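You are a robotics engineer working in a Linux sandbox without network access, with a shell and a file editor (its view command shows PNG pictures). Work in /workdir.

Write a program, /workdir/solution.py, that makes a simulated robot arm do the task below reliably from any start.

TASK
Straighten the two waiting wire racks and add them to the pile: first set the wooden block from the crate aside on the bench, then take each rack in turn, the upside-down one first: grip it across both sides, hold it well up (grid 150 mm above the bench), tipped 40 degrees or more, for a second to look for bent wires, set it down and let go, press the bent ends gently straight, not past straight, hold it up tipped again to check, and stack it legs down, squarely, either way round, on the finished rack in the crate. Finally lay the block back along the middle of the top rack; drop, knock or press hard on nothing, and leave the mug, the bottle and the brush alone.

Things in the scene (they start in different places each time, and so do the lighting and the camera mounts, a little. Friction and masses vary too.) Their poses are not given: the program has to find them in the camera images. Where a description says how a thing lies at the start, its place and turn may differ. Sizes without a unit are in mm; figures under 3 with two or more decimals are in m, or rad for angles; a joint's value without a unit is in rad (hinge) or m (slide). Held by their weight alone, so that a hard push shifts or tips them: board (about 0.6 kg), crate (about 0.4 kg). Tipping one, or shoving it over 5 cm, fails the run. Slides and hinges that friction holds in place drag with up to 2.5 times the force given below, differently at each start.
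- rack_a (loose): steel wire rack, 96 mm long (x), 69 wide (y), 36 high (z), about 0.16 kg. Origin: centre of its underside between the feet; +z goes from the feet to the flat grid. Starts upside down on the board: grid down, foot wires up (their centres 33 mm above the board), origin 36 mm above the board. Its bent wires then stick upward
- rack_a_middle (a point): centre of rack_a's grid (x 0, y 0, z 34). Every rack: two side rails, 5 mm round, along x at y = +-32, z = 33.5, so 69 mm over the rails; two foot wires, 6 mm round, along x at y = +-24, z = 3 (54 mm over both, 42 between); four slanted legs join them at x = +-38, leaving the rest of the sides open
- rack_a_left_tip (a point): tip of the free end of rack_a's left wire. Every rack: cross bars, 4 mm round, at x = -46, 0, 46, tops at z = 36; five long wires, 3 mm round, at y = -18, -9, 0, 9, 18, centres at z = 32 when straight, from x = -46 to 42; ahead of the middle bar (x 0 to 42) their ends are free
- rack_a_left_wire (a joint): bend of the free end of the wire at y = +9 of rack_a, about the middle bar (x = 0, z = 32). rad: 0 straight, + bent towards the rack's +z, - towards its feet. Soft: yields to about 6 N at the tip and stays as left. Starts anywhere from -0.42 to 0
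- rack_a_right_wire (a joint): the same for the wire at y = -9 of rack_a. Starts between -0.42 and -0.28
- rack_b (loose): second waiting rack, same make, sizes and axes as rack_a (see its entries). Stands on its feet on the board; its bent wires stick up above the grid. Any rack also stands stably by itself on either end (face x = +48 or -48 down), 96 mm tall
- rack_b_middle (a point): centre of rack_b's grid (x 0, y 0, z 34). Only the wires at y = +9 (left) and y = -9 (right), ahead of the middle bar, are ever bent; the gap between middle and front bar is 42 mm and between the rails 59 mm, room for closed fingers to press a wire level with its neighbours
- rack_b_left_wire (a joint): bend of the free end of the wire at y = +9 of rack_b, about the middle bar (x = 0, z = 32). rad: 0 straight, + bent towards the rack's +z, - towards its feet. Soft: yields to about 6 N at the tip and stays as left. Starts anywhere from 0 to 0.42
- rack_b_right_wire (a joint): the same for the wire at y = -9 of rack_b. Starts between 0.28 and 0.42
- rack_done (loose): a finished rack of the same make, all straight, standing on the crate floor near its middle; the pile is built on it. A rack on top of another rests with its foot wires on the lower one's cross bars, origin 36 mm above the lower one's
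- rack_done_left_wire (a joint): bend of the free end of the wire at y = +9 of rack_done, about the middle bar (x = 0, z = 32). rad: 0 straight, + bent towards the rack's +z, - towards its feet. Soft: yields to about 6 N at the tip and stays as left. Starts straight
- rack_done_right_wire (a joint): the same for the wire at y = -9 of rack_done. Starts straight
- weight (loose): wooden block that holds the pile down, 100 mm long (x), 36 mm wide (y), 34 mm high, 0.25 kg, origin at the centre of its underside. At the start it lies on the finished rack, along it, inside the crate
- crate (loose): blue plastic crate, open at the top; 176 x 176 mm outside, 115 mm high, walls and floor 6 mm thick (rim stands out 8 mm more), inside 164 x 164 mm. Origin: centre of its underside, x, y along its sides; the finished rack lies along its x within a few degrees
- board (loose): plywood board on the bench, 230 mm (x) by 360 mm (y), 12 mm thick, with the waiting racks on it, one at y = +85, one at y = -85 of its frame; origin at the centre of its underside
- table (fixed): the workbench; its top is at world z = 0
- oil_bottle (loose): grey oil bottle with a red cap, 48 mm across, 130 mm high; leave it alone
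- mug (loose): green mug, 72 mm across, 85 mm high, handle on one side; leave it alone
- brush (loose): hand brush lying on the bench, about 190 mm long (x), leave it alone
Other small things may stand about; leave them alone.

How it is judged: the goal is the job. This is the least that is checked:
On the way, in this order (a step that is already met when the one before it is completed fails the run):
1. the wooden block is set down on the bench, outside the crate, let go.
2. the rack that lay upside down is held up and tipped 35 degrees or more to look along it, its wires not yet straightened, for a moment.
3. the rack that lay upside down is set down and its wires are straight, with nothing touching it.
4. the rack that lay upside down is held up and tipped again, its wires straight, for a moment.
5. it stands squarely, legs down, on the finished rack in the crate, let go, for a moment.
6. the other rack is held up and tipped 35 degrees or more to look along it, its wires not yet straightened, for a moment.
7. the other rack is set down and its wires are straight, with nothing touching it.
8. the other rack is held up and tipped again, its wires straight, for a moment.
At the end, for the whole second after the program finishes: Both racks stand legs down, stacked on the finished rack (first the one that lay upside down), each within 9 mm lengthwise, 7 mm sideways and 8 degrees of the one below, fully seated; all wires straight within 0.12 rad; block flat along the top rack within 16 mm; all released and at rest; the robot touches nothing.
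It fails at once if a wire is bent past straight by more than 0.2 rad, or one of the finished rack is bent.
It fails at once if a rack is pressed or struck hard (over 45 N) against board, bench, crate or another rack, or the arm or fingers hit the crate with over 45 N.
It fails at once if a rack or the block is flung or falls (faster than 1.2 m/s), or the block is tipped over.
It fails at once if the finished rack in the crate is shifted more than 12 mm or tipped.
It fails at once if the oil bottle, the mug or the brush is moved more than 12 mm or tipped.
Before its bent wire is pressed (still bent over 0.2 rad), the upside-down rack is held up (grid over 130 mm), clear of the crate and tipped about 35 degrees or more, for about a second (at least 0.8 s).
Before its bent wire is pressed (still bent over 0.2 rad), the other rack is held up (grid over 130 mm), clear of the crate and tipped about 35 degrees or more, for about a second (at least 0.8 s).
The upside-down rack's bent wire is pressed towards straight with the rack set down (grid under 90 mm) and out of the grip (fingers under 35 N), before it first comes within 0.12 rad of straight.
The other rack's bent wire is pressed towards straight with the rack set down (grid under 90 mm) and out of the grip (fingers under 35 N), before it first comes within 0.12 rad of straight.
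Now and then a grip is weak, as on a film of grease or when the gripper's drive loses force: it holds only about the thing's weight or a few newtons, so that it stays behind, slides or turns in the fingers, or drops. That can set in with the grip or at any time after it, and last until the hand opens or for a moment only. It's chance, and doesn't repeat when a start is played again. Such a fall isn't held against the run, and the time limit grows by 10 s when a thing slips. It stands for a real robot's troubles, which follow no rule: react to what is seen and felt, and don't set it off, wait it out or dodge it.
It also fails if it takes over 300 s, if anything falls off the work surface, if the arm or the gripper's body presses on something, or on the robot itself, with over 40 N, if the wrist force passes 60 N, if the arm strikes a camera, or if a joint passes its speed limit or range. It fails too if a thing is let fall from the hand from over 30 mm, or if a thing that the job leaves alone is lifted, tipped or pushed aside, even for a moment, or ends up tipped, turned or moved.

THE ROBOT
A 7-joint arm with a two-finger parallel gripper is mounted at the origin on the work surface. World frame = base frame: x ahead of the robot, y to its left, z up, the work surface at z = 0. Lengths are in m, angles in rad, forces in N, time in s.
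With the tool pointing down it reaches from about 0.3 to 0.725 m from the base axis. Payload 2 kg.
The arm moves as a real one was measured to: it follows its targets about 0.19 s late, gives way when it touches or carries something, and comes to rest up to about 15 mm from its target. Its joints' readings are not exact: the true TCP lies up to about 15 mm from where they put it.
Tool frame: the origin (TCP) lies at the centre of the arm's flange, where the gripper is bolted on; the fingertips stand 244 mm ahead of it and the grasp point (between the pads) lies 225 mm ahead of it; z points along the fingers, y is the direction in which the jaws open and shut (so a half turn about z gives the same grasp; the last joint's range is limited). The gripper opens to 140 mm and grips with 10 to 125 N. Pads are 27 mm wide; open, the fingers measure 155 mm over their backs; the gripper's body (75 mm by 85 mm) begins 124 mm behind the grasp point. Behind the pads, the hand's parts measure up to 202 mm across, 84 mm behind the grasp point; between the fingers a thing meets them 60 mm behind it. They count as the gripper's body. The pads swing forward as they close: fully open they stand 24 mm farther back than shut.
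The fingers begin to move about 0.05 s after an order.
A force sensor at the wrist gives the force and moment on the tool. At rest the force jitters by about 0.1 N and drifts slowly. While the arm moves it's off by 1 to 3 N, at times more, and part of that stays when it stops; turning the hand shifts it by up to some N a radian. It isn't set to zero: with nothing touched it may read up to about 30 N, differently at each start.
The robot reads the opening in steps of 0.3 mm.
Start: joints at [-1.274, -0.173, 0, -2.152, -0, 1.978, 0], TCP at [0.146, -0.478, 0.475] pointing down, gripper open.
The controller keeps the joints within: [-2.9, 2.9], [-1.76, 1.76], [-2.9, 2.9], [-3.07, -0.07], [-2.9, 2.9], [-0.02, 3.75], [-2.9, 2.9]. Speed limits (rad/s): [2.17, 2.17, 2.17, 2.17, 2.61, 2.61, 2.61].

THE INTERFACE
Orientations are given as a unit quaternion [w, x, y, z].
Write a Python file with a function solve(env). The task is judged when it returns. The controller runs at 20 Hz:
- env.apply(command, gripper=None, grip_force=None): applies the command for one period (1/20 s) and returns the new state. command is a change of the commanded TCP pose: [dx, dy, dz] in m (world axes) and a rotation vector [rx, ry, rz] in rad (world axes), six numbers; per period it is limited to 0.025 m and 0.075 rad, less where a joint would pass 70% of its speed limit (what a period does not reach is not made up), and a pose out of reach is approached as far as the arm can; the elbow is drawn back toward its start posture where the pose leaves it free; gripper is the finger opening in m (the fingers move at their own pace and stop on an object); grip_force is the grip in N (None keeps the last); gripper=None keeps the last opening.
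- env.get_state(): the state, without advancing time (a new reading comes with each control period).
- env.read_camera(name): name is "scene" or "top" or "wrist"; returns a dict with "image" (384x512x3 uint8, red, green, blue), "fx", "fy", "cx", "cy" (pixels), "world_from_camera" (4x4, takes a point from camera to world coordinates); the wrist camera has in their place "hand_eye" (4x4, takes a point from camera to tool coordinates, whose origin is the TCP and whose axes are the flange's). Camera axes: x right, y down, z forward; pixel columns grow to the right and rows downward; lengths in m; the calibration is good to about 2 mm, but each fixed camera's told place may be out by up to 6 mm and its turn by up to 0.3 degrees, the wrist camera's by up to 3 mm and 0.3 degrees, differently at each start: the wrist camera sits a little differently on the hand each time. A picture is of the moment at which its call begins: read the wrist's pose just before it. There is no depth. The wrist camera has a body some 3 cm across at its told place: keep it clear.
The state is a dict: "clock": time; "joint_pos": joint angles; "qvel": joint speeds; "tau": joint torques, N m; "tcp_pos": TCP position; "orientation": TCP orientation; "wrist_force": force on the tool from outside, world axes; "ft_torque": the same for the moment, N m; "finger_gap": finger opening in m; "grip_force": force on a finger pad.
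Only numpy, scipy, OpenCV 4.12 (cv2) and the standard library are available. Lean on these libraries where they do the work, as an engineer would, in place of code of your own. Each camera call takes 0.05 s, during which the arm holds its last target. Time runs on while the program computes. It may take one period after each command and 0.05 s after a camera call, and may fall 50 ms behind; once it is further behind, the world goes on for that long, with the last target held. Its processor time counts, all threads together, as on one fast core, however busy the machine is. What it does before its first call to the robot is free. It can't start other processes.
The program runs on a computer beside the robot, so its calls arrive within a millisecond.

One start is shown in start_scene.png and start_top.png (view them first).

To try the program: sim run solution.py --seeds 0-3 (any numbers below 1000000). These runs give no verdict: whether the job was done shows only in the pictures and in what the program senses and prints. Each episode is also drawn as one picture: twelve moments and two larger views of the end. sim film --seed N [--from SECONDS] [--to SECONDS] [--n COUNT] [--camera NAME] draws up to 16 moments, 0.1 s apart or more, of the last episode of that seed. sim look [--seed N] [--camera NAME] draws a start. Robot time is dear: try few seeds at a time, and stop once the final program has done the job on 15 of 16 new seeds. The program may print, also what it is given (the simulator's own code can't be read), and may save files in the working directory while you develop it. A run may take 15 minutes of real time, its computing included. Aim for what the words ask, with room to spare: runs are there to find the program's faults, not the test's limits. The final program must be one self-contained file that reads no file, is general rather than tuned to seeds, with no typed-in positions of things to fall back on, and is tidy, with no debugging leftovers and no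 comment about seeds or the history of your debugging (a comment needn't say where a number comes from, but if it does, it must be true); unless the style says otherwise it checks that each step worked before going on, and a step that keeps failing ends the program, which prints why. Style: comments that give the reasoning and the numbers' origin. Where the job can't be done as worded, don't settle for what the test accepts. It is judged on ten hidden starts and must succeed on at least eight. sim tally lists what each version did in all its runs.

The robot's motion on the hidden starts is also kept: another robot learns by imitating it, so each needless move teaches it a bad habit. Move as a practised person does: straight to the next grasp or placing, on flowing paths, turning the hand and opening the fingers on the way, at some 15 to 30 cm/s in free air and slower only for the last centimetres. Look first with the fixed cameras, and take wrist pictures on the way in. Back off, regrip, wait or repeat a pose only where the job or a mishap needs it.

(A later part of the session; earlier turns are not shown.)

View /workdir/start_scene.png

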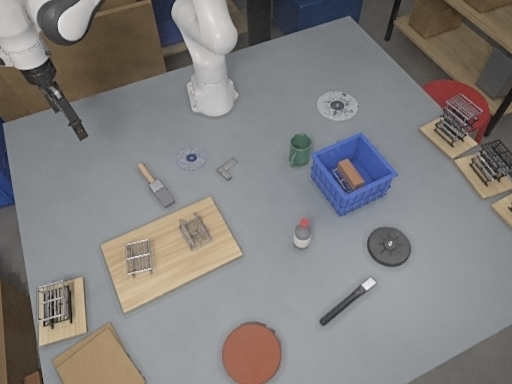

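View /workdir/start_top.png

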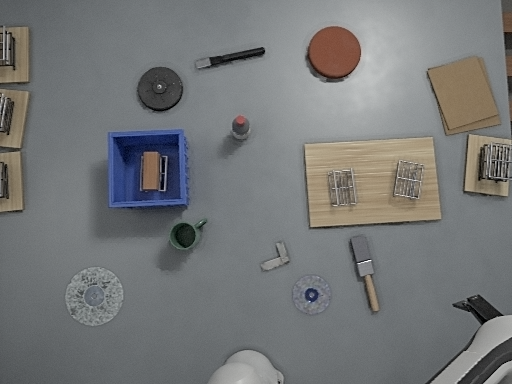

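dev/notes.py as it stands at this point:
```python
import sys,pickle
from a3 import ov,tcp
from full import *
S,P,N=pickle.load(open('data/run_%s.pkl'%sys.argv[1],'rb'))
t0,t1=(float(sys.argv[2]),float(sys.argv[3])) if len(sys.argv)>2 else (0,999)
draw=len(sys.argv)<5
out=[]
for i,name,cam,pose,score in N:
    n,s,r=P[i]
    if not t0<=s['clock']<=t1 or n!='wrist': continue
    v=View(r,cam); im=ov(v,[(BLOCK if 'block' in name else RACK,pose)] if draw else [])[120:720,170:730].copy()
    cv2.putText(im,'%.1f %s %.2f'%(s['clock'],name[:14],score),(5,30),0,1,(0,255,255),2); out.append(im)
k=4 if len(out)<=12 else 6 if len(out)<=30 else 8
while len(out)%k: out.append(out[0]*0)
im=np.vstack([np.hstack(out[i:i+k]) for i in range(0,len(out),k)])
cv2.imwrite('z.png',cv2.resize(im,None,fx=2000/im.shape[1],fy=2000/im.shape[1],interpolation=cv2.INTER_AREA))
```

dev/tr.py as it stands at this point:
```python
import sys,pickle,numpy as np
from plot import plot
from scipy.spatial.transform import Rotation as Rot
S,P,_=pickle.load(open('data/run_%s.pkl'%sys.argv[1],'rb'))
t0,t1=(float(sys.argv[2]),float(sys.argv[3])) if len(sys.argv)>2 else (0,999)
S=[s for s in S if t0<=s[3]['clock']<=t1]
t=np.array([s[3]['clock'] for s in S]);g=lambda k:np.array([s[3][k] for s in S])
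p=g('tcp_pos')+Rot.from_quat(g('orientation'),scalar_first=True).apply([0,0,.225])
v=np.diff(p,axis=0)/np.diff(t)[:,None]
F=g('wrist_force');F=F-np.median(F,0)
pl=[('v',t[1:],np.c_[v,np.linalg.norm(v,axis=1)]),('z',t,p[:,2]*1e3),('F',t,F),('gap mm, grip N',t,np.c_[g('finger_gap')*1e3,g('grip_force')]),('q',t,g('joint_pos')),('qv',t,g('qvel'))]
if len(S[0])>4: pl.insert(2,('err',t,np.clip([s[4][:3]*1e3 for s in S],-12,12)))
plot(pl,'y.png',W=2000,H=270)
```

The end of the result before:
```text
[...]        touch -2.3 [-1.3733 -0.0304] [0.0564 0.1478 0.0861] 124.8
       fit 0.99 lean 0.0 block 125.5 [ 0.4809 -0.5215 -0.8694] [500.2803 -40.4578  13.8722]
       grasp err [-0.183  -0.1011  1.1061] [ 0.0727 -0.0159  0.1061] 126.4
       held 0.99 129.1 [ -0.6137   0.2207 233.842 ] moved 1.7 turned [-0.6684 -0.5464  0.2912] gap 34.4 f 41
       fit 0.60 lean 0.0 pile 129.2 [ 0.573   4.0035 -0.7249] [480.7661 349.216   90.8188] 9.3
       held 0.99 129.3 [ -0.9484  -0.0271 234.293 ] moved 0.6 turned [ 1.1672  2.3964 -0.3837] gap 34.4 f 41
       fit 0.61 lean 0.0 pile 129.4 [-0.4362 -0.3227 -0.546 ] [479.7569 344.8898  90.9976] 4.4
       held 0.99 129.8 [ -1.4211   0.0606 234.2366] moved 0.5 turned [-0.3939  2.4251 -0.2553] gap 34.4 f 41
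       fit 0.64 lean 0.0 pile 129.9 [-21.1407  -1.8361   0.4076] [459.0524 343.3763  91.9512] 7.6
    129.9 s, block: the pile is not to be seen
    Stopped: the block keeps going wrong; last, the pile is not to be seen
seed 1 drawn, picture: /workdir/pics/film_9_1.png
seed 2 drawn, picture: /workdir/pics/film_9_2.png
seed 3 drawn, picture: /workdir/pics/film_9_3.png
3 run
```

```bash
cd /workdir; cp data/run_2074.pkl data/run_s1c.pkl; cp data/run_545.pkl data/run_s2c.pkl; cp data/run_6600.pkl data/run_s3c.pkl; python3 dev/notes.py s3c 72 90; python3 dev/tr.py s3c 69 90; sim film --seed 3 --from 80 --to 83.2 --n 12 --camera scene
```

View /workdir/z.png

View /workdir/y.png

```text
picture: /workdir/pics/part_0_3.png
```

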